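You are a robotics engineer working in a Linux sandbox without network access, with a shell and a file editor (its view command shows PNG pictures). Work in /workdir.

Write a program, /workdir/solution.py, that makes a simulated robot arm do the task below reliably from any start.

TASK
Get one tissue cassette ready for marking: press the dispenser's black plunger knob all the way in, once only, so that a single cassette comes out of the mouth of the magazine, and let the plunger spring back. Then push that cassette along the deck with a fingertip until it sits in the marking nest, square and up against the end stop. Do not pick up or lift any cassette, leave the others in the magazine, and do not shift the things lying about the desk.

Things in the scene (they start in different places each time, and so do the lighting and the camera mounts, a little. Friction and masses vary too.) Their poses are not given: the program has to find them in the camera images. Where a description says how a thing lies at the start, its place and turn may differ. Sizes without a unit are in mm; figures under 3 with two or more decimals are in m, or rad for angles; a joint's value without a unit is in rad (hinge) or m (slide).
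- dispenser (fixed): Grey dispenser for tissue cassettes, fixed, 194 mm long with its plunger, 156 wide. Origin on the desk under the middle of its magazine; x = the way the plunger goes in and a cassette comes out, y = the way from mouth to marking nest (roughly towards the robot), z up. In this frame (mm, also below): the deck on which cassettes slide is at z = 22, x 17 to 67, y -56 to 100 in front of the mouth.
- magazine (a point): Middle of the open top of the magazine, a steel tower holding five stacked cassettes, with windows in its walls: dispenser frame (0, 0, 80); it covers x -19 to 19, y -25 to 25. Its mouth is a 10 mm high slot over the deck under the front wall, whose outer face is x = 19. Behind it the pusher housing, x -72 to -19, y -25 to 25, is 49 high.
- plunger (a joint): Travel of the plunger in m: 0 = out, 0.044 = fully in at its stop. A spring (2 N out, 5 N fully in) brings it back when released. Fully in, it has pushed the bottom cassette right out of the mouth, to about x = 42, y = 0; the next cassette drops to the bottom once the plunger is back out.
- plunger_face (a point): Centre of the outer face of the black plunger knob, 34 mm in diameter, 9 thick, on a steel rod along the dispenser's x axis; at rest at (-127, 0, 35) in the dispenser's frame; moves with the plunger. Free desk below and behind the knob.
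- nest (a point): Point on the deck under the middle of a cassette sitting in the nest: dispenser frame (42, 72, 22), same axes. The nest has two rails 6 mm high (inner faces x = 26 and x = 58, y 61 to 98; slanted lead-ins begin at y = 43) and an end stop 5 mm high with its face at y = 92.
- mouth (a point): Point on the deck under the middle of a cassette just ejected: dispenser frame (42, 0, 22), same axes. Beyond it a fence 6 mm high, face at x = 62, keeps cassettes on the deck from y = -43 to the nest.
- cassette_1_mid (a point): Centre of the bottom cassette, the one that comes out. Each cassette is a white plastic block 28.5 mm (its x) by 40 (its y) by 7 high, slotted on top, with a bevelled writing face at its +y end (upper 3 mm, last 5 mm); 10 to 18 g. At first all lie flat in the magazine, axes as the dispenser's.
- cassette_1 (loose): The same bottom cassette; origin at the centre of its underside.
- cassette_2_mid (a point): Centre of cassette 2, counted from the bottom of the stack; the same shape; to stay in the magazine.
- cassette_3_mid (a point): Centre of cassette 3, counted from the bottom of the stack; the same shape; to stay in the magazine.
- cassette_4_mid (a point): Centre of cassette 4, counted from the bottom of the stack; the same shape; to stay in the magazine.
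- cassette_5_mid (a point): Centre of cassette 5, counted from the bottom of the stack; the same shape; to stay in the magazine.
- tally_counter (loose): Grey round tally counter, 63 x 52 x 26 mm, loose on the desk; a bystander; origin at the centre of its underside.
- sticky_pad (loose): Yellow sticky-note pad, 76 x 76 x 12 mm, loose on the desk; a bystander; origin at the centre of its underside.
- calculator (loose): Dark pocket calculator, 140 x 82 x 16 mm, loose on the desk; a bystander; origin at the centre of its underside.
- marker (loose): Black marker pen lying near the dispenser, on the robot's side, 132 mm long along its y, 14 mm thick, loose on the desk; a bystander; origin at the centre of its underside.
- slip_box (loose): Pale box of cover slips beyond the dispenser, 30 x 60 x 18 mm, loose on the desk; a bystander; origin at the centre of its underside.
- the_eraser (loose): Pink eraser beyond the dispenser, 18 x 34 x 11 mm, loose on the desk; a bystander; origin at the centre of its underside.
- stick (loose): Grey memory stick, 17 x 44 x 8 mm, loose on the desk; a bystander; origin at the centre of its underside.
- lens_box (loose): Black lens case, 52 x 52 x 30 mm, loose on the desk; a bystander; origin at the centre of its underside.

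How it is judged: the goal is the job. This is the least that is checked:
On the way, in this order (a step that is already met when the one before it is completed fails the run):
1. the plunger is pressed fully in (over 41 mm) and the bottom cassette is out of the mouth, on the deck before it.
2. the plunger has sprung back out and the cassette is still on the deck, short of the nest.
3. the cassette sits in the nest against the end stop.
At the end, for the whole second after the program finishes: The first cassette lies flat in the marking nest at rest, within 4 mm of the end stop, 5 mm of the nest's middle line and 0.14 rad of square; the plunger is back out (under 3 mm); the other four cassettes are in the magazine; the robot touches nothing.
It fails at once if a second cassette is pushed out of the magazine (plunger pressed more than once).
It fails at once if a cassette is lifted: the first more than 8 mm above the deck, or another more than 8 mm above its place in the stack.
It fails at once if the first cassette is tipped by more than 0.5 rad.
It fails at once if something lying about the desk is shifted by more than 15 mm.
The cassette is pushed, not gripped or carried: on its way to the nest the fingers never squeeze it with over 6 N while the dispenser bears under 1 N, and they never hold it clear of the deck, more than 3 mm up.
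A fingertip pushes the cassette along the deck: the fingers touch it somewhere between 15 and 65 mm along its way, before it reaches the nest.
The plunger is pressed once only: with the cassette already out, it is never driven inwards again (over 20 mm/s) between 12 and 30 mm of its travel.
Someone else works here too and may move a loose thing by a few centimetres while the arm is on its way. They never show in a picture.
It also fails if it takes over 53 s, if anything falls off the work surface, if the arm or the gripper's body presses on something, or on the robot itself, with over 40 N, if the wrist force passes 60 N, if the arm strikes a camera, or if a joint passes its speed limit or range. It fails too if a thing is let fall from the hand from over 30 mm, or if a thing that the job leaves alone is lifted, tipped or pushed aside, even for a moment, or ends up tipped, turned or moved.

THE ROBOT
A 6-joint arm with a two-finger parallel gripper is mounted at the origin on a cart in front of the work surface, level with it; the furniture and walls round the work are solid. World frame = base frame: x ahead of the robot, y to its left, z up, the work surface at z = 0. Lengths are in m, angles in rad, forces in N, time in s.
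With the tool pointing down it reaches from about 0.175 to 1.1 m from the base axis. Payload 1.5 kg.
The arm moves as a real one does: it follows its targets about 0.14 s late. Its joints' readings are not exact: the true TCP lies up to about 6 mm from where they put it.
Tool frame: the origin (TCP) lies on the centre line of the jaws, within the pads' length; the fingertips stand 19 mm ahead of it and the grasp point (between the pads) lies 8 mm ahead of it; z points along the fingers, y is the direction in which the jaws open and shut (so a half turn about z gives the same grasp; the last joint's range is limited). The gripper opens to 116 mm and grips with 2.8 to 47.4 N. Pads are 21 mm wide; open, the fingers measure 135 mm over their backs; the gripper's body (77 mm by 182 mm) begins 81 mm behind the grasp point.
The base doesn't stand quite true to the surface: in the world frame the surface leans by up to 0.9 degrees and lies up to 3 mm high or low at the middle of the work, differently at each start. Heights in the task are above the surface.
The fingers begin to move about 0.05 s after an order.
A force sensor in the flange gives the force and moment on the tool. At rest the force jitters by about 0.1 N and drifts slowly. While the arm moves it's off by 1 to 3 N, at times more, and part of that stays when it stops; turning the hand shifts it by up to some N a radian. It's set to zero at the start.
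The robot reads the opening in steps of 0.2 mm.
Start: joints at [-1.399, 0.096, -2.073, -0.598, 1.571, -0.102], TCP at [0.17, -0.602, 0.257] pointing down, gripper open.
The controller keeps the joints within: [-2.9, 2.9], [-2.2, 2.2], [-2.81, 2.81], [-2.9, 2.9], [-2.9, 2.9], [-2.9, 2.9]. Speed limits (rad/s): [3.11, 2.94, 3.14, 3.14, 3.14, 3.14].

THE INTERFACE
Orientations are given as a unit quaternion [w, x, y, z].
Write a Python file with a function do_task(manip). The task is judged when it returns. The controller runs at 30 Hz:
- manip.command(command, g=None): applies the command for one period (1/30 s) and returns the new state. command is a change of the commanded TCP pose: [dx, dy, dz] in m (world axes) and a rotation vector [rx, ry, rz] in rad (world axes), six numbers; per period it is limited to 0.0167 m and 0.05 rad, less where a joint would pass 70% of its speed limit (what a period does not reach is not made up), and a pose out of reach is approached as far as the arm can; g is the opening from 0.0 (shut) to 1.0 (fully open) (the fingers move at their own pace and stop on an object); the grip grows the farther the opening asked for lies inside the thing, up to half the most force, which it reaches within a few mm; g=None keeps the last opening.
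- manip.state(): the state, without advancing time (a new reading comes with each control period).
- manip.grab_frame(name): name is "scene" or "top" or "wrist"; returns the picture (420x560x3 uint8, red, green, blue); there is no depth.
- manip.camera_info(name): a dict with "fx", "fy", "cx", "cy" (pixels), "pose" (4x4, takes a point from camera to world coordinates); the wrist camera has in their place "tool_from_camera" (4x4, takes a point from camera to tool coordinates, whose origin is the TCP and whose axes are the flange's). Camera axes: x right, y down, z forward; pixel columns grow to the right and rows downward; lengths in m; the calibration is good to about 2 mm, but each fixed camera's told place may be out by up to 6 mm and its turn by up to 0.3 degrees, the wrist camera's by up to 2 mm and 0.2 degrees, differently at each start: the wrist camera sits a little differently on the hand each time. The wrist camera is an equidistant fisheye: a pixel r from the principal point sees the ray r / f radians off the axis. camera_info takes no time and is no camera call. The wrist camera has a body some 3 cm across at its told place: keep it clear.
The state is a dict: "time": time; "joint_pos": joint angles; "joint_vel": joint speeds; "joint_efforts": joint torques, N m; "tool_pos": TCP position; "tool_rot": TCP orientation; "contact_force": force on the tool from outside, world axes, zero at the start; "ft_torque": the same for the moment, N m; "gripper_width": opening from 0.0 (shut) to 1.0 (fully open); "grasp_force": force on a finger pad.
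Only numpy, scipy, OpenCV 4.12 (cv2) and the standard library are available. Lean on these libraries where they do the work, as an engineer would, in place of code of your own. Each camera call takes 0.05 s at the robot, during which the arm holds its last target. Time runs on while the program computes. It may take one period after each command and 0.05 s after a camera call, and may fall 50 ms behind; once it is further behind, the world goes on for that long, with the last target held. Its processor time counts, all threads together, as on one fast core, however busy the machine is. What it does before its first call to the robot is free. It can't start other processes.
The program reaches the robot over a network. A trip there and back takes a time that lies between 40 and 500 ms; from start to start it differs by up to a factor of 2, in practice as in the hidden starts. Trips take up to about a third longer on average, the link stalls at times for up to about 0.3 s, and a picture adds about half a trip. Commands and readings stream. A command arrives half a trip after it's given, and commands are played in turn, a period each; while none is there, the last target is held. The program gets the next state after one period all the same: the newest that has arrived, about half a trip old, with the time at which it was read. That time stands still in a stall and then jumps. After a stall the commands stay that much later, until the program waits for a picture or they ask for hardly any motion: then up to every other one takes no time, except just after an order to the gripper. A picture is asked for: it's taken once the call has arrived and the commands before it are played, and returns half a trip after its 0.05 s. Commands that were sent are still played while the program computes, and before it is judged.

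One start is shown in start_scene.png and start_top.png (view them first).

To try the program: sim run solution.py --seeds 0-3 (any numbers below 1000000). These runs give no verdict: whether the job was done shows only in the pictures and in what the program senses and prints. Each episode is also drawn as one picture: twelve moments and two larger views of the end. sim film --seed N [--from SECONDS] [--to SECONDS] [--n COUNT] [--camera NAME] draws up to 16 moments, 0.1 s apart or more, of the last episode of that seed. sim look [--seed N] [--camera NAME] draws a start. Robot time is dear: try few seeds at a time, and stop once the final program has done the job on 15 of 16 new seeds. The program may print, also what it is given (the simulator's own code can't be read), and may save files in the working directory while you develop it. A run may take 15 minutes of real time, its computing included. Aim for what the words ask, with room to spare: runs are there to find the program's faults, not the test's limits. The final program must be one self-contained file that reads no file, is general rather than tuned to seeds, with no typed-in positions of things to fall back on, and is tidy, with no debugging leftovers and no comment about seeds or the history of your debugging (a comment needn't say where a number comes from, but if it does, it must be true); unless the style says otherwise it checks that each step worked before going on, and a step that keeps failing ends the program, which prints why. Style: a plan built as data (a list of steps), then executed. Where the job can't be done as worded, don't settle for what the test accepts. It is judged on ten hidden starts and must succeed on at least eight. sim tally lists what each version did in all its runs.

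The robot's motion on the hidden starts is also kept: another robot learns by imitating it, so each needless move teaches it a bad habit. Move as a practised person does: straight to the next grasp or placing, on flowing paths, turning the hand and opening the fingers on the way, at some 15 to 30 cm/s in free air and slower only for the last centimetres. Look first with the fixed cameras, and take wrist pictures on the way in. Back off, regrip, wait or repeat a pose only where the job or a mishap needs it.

View /workdir/start_scene.png

View /workdir/start_top.png

```bash
cd /workdir; ls -la; sim --help; sim run --help; sim look --help; sim film --help; nproc; python3 -V
```

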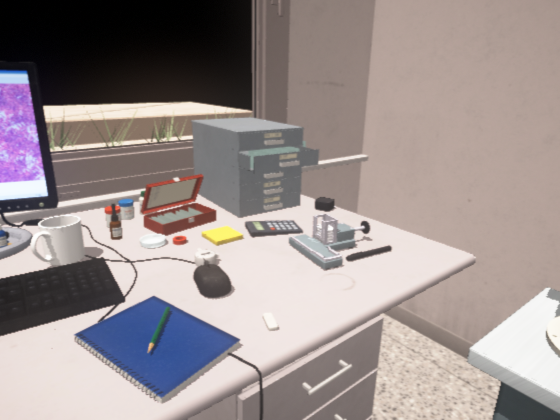

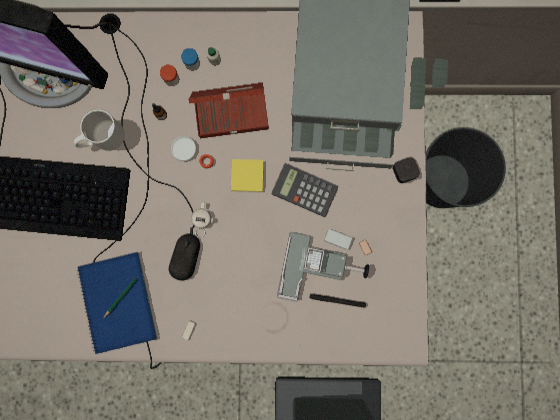

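```text
total 640
drwxr-xr-x  3 agent agent   4096 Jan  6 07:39 .
drwxr-xr-x 23 root  root    4096 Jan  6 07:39 ..
drwxr-xr-x  2 agent agent   4096 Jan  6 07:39 pics
-rw-r--r--  1 agent agent 265030 Jan  1  1970 start_scene.png
-rw-r--r--  1 agent agent 373312 Jan  1  1970 start_top.png
usage: sim [-h] {run,look,film,tally} ...

positional arguments:
  {run,look,film,tally}

options:
  -h, --help            show this help message and exit
usage: sim run [-h] [--seeds SEEDS] [--film] program

positional arguments:
  program

options:
  -h, --help     show this help message and exit
  --seeds SEEDS
  --film
usage: sim look [-h] [--seed SEED] [--camera CAMERA]

options:
  -h, --help       show this help message and exit
  --seed SEED
  --camera CAMERA
usage: sim film [-h] [--seed SEED] [--from START] [--to STOP] [--n N]
                [--camera CAMERA]

options:
  -h, --help       show this help message and exit
  --seed SEED
  --from START
  --to STOP
  --n N
  --camera CAMERA
4
Python 3.13.15
```

```bash
cd /workdir; for s in 1 2 3; do sim look --seed $s --camera top; done; sim look --seed 1 --camera wrist; sim look --seed 1; ls pics; python3 -c "
import cv2
a=cv2.imread('start_top.png')[215:325,260:400]; b=cv2.imread('start_scene.png')[185:295,270:410]
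cv2.imwrite('z.png',np:=cv2.resize(cv2.vconcat([a,b]),None,fx=6,fy=6,interpolation=cv2.INTER_CUBIC))"; pip list 2>/dev/null
```

View /workdir/z.png

```text
picture: /workdir/pics/look_1.png
picture: /workdir/pics/look_2.png
picture: /workdir/pics/look_3.png
picture: /workdir/pics/look_4.png
picture: /workdir/pics/look_5.png
look_1.png
look_2.png
look_3.png
look_4.png
look_5.png
```

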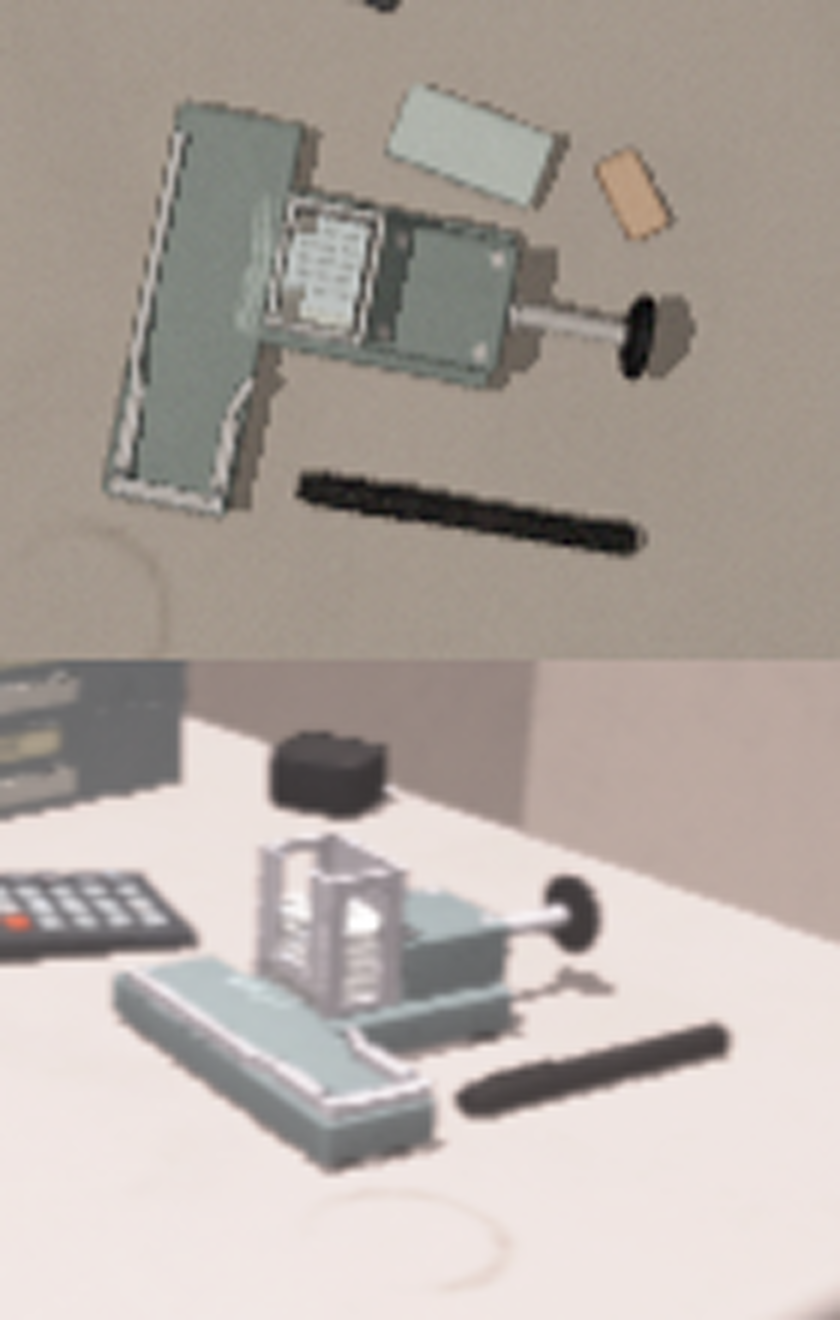

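```bash
cd /workdir; python3 -c "
import cv2
i=[cv2.imread(f'pics/look_{k}.png') for k in range(1,6)]
print([x.shape for x in i])
i=[cv2.resize(x,(560,420)) for x in i]
cv2.imwrite('z.png',cv2.vconcat([cv2.hconcat(i[:3]),cv2.hconcat([i[3],i[4],i[4]*0])]))"
```

View /workdir/z.png

```text
[(420, 560, 3), (420, 560, 3), (420, 560, 3), (420, 560, 3), (420, 560, 3)]
```

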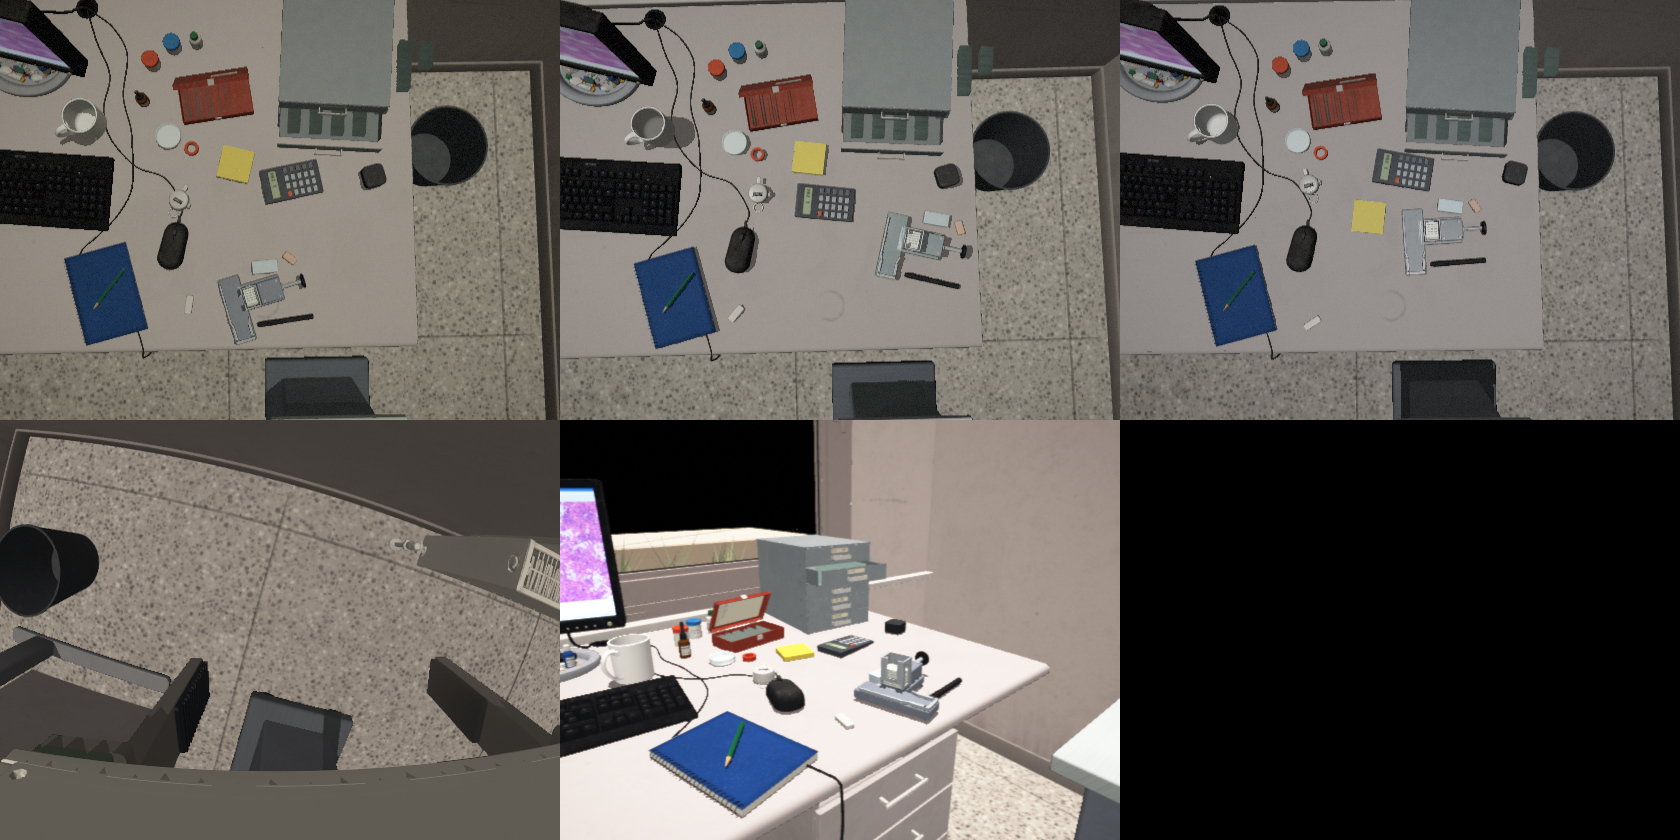

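```bash
cd /workdir; mkdir -p data; cat > probe.py <<'E'
import numpy as np, cv2, pickle, time
def do_task(m):
    np.set_printoptions(precision=4,suppress=True)
    print(m.state())
    d={}
    for n in ("scene","top","wrist"):
        i=m.camera_info(n); print(n,i)
        d[n]=(m.grab_frame(n),i); print(m.state()["time"])
    d['state']=m.state()
    pickle.dump(d,open(f"data/p_{int(time.time()*1000)}.pkl","wb"))
E
sim run probe.py --seeds 1; ls data; sim tally
```

```text
seed 1: ran (1.77 s)
  peaks (forces smoothed over 0.04 s; joint_speed as a share of its limit): {'wrist_N': 0.02, 'joint_speed': 0.0}
  printed:
    {'time': 0.0, 'joint_pos': array([-1.3985,  0.096 , -2.0738, -0.5975,  1.5708, -0.1025]), 'joint_vel': array([-0.0004,  0.0003, -0.0015, -0.    ,  0.0017,  0.0008]), 'joint_efforts': array([  0.2589, -28.6818,  20.6954,  -2.3631,   0.0175,   0.0058]), 'tool_pos': array([ 0.1695, -0.6011,  0.2567]), 'tool_rot': array([-0.0005,  0.7973, -0.6036, -0.0006]), 'contact_force': array([0., 0., 0.]), 'ft_torque': array([0.0102, 0.0068, 0.0038]), 'grasp_force': 0.0, 'gripper_width': 0.9992932253059819}
    scene {'fx': 408.01222313863957, 'fy': 408.01222313863957, 'cx': 280.0155079406724, 'cy': 210.37957208928705, 'pose': array([[-0.635 , -0.2513,  0.7305, -0.0503],
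           [-0.7725,  0.2024, -0.6019,  0.7447],
           [ 0.0034, -0.9465, -0.3226,  0.3785],
           [ 0.    ,  0.    ,  0.    ,  1.    ]])}
    0.1083
    top {'fx': 583.7334416972387, 'fy': 583.7334416972387, 'cx': 275.5306133030731, 'cy': 216.78863923401113, 'pose': array([[-0.0192, -0.9987,  0.0468,  0.5533],
           [-0.9998,  0.0189, -0.0074,  0.1553],
           [ 0.0065, -0.047 , -0.9989,  1.3832],
           [ 0.    ,  0.    ,  0.    ,  1.    ]])}
    0.2917
    wrist {'fx': 376.75609639228827, 'fy': 376.75609639228827, 'cx': 276.2781283436833, 'cy': 207.21093728090136, 'tool_from_camera': array([[ 0.0005, -0.9735, -0.2287,  0.0682],
           [ 1.    ,  0.0004,  0.0005, -0.0255],
           [-0.0004, -0.2287,  0.9735, -0.1602],
           [ 0.    ,  0.    ,  0.    ,  1.    ]])}
    0.425
1 run
p_1799221193288.pkl
version 1, probe.py: 1 runs, on seeds 1; peak wrist force 0 N, highest fall 0 mm, largest shift of a thing to be left alone 0 mm
The program as it stands hasn't run.
```

```bash
cd /workdir; cat > probe2.py <<'E'
import numpy as np, cv2, pickle, time, glob
from scipy.spatial.transform import Rotation as Ro
def do_task(m):
    np.set_printoptions(precision=4,suppress=True)
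    top=m.camera_info("top")
    def back(u,v,z):
        T=top['pose']; r=T[:3,:3]@[(u-top['cx'])/top['fx'],(v-top['cy'])/top['fy'],1]
        return T[:3,3]+r*(z-T[2,3])/r[2]
    o=back(251,296,.07); k=back(302,281,.035); yaw=np.arctan2(*(o-k)[1::-1]); o[2]=0
    D=Ro.from_euler('z',yaw); print(o,yaw)
    s=m.state(); P=[s['tool_pos'].copy(),Ro.from_quat(np.roll(s['tool_rot'],-1))]
    log=[];shots=[]
    def go(p,y,T,g=None):
        p=o+D.apply(p); R=Ro.from_euler('z',yaw+y)*Ro.from_euler('x',np.pi)
        dp=p-P[0]; dr=(R*P[1].inv()).as_rotvec(); n=int(T*30)
        t=np.linspace(0,1,n+1); u=np.diff(10*t**3-15*t**4+6*t**5)
        for a in u:
            s=m.command(np.r_[dp*a,dr*a],g); P[0]=P[0]+dp*a; log.append((P[0],s))
        P[1]=R
        for _ in range(15): log.append((P[0],m.command(np.zeros(6),g)))
    def shot():
        shots.append(dict(wrist=m.grab_frame('wrist'),state=m.state(),scene=m.grab_frame('scene'),top=m.grab_frame('top')))
        print(m.state()['time'],m.state()['tool_pos']-P[0],m.state()['contact_force'],m.state()['joint_pos'])
    shot()
    go([-.12,0,.2],-np.pi/2,4);shot()
    go([-.15,0,.12],-np.pi/2,1,0.);shot()
    go([-.15,0,.09],-np.pi,2);shot()
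    go([-.15,0,.09],-np.pi/2,2);shot()
    go([-.15,0,.09],0,2);shot()
    go([-.15,0,.06],0,1);shot()
    go([-.12,0,.13],0,1);shot()
    go([0,0,.13],0,1);shot()
    go([.042,-.035,.11],0,1);shot()
    go([.042,-.035,.11],-np.pi/2,2);shot()
    pickle.dump(dict(shots=shots,log=log,o=o,yaw=yaw,info={n:m.camera_info(n) for n in('top','scene','wrist')}),open("data/probe2.pkl","wb"))
E
sim run probe2.py --seeds 1; python3 -c "
import pickle,cv2,numpy as np
d=pickle.load(open('data/probe2.pkl','rb'));s=d['shots'][1:]
w=[x['wrist'][...,::-1] for x in s]+[s[0]['wrist']*0]*2
cv2.imwrite('z.png',np.vstack([np.hstack(w[i:i+3]) for i in (0,3,6,9)]))
w=[cv2.resize(x['scene'][70:350,200:480,::-1],None,fx=2,fy=2,interpolation=cv2.INTER_CUBIC) for x in s]
cv2.imwrite('z2.png',np.vstack([np.hstack([w[i] for i in j]) for j in ((0,2,3),(5,8,9))]))"
```

View /workdir/z.png

View /workdir/z2.png

```text
seed 1: ran (28.45 s)
  peaks (forces smoothed over 0.04 s; joint_speed as a share of its limit): {'wrist_N': 0.8, 'joint_speed': 0.46}
  printed:
    [0.4385 0.2038 0.    ] 1.8141538222048772
    0.425 [-0. -0.  0.] [-0.0616  0.1153 -0.1892] [-1.3985  0.096  -2.0738 -0.5975  1.5708 -0.1025]
    5.375 [ 0.0001 -0.0005  0.0008] [ 0.6525  5.1124 -0.2182] [ 0.049  -0.1323 -2.4429 -0.7414  1.5708 -0.1939]
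    7.375 [ 0.0002 -0.0004  0.0012] [1.1659 5.928  0.187 ] [-0.013   0.0802 -2.4897 -1.0015  1.5712 -0.2564]
    10.35 [ 0.0001 -0.0008  0.0008] [-0.2538  0.0276  0.4826] [-0.013   0.1721 -2.4977 -1.0992  1.5693  1.3153]
    13.3083 [-0.0004 -0.0004  0.0002] [0.9115 5.536  0.5534] [-0.013   0.173  -2.499  -1.1014  1.571  -0.2563]
    16.275 [-0.001  -0.0001 -0.0002] [-4.5871  6.2311  0.2437] [-0.013   0.173  -2.499  -1.0987  1.5724 -1.8278]
    18.2333 [ 0.0002 -0.0006  0.001 ] [-4.473   6.2938  0.3523] [-0.014   0.2679 -2.5    -1.1974  1.5724 -1.8278]
    20.1667 [ 0.0001 -0.0004  0.0008] [-4.8263  6.2116 -0.5116] [ 0.0483  0.0463 -2.4905 -0.9661  1.5723 -1.7659]
    22.1167 [ 0.0001 -0.0007  0.0007] [-4.5091  6.432   0.3205] [ 0.3003  0.0622 -2.4735 -0.9648  1.5724 -1.5132]
    24.0833 [ 0.0003 -0.0005  0.0009] [-4.4377  6.1653  0.0389] [ 0.3775  0.1946 -2.3851 -1.0095  1.5724 -1.4364]
    27.1083 [0.0007 0.0001 0.0013] [ 0.7775  5.1681 -0.0373] [ 0.379   0.1949 -2.3847 -1.0119  1.5705  0.1352]
seed 1 drawn, picture: /workdir/pics/film_2_1.png
1 run
```

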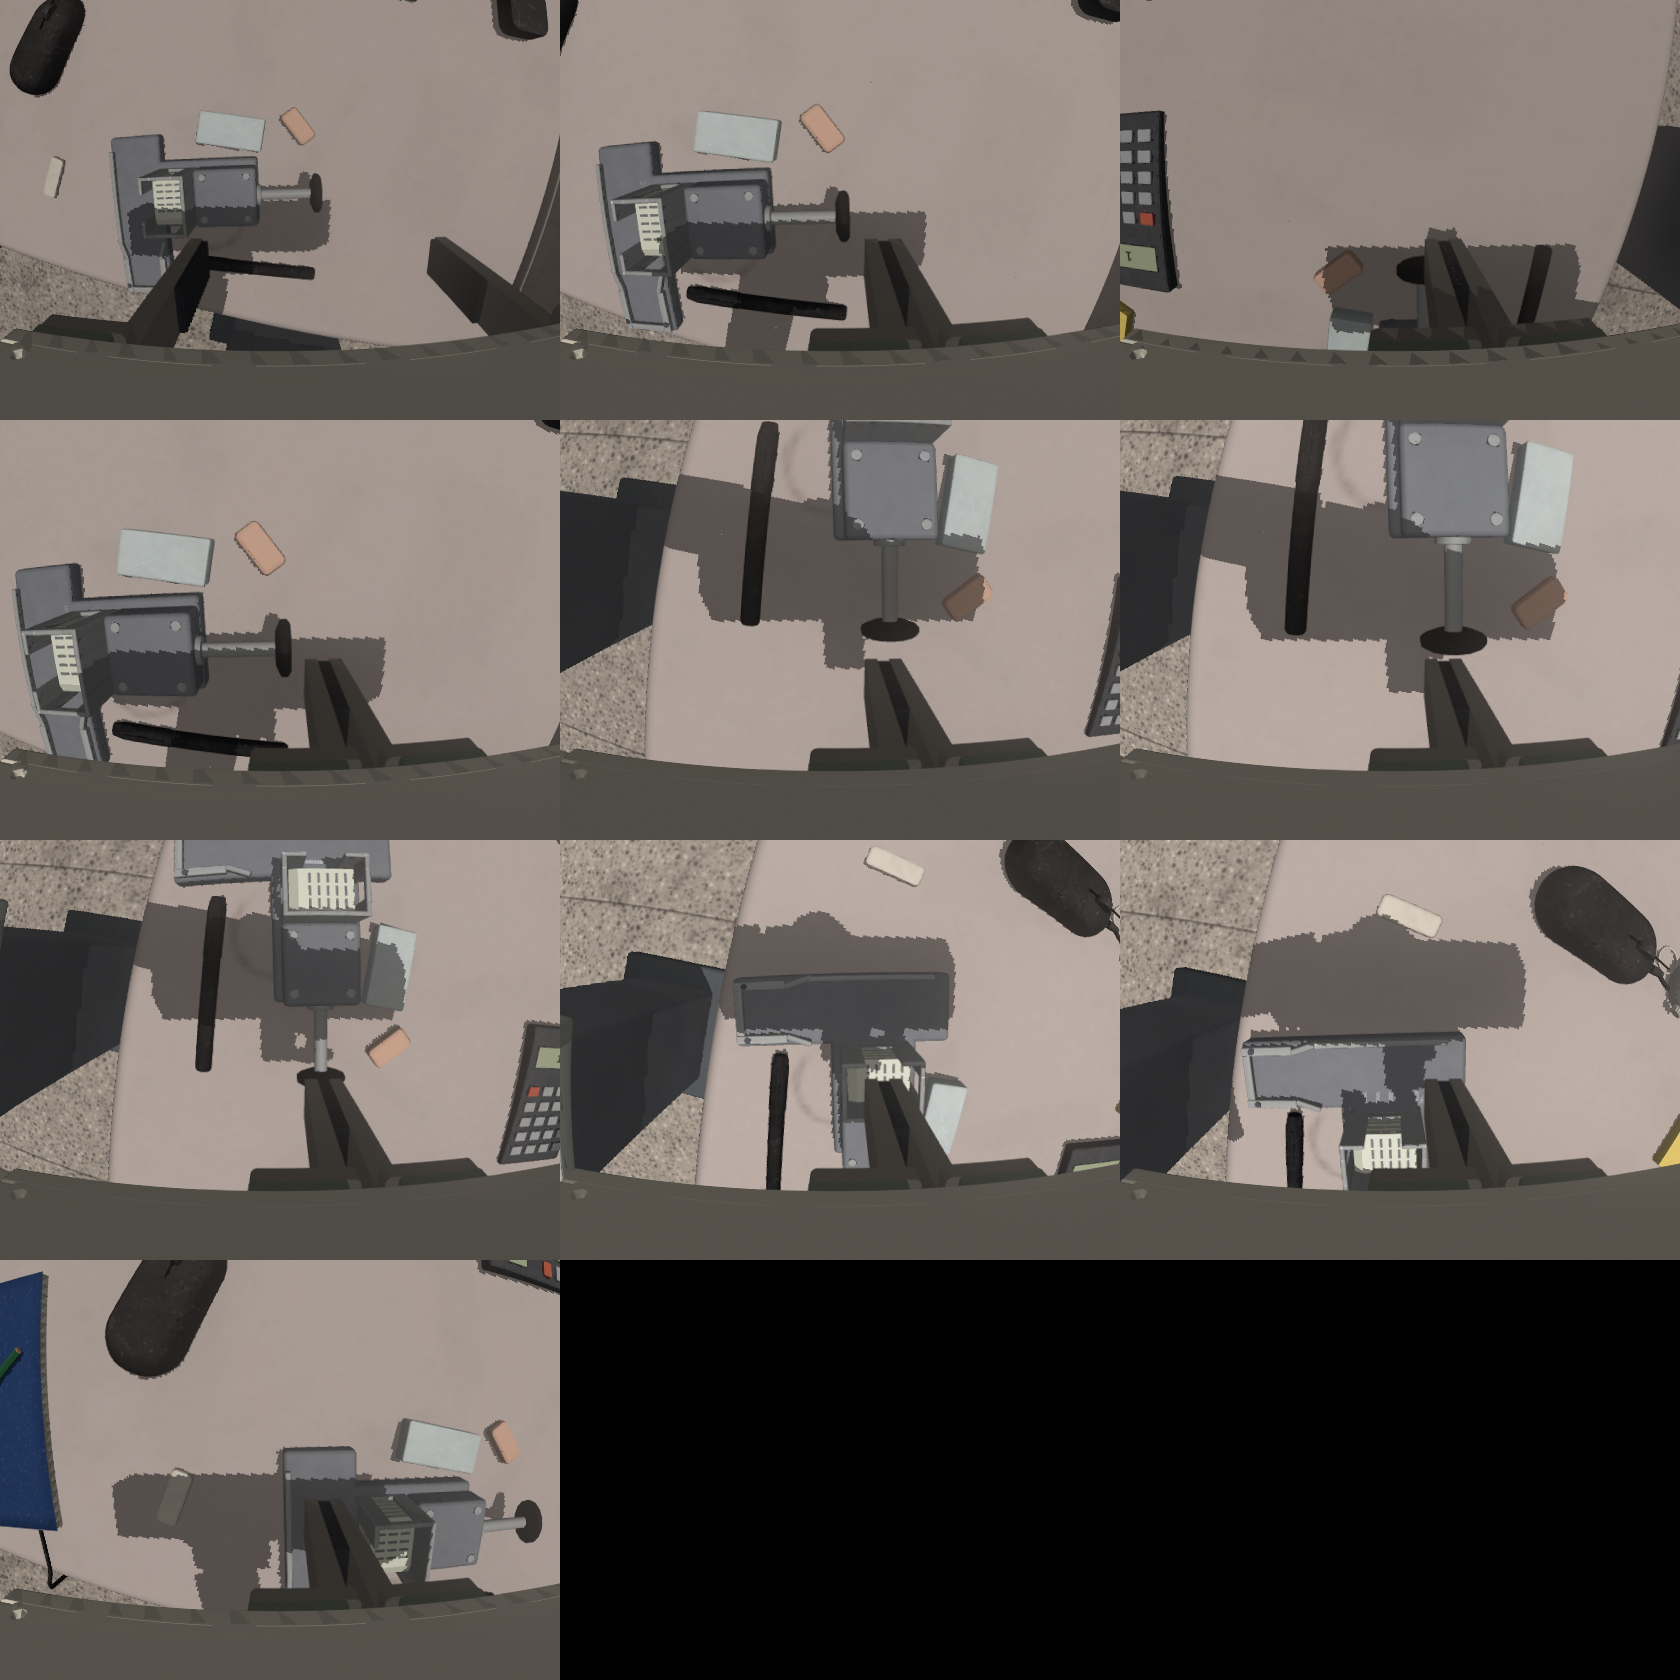

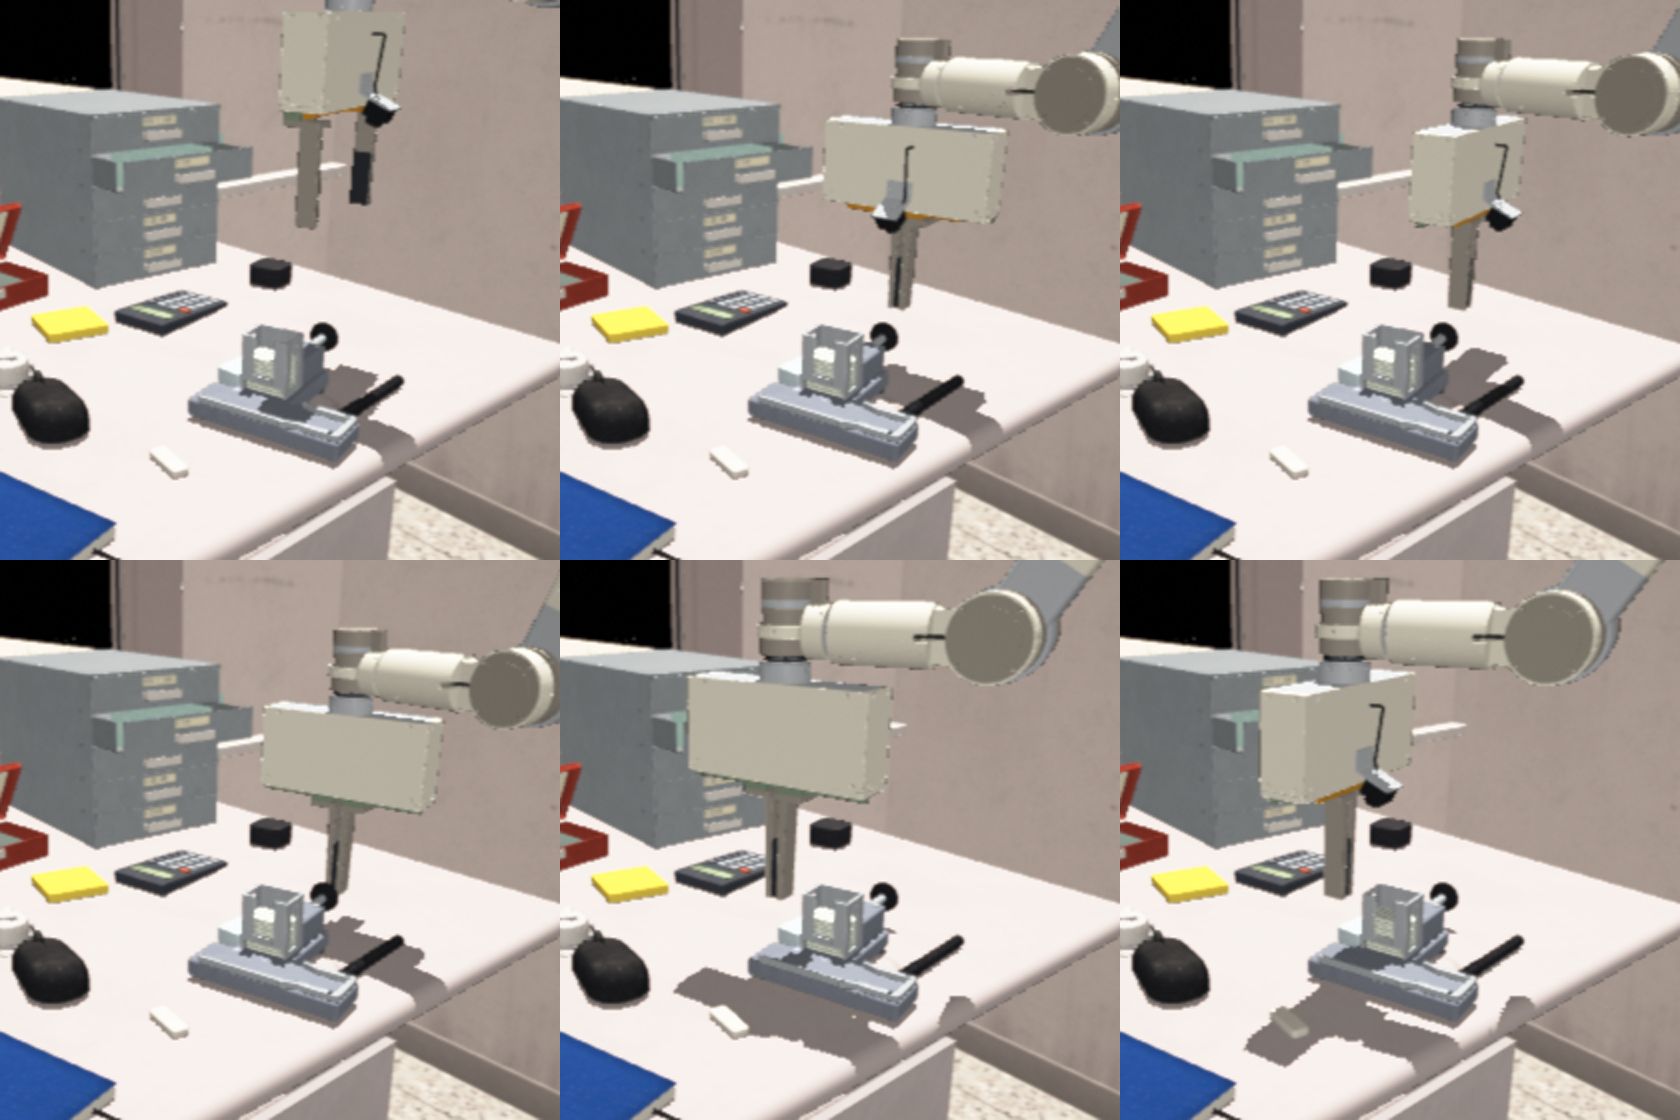

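```bash
cd /workdir; cat > dev.py <<'E'
import pickle,cv2,numpy as np
from scipy.spatial.transform import Rotation as Ro
np.set_printoptions(precision=4,suppress=True,linewidth=160)
def pose(s):
    T=np.eye(4);T[:3,:3]=Ro.from_quat(np.roll(s['tool_rot'],-1)).as_matrix();T[:3,3]=s['tool_pos'];return T
def proj(info,C):
    r=np.hypot(C[:,0],C[:,1]);k=np.arctan2(r,C[:,2])/np.maximum(r,1e-9)
    return np.c_[info['fx']*k*C[:,0]+info['cx'],info['fy']*k*C[:,1]+info['cy']]
def tf(T,P): return np.asarray(P)@T[:3,:3].T+T[:3,3]
def zoom(im,x0,y0,x1,y1,k,g=.75):
    z=cv2.resize(np.ascontiguousarray(im[y0:y1,x0:x1,::-1]),None,fx=k,fy=k,interpolation=cv2.INTER_CUBIC)
    return (255*(z/255)**g).astype(np.uint8)
E
python3 -c "
from dev import *
d=pickle.load(open('data/probe2.pkl','rb'));s=d['shots']
cv2.imwrite('z.png',zoom(s[2]['wrist'],20,120,400,350,4))
cv2.imwrite('z2.png',np.vstack([zoom(s[1]['wrist'],90,110,490,350,4),zoom(s[9]['wrist'],100,170,500,340,4)]))
print(s[2]['state'])
"
```

View /workdir/z.png

View /workdir/z2.png

```text
{'time': 7.0417, 'joint_pos': array([-0.0128,  0.0802, -2.4895, -1.0015,  1.5712, -0.2564]), 'joint_vel': array([-0.0009, -0.0016, -0.0005, -0.0012, -0.0007,  0.0008]), 'joint_efforts': array([-9.6686, -1.3725,  4.6059, -4.1454,  0.4661, -0.487 ]), 'tool_pos': array([0.475 , 0.0579, 0.1212]), 'tool_rot': array([-0.    ,  0.9926,  0.1215,  0.0013]), 'contact_force': array([1.2668, 5.8913, 0.217 ]), 'ft_torque': array([ 0.0573, -0.0201,  0.0929]), 'grasp_force': 0.0, 'gripper_width': 0.004421651439406999}
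```

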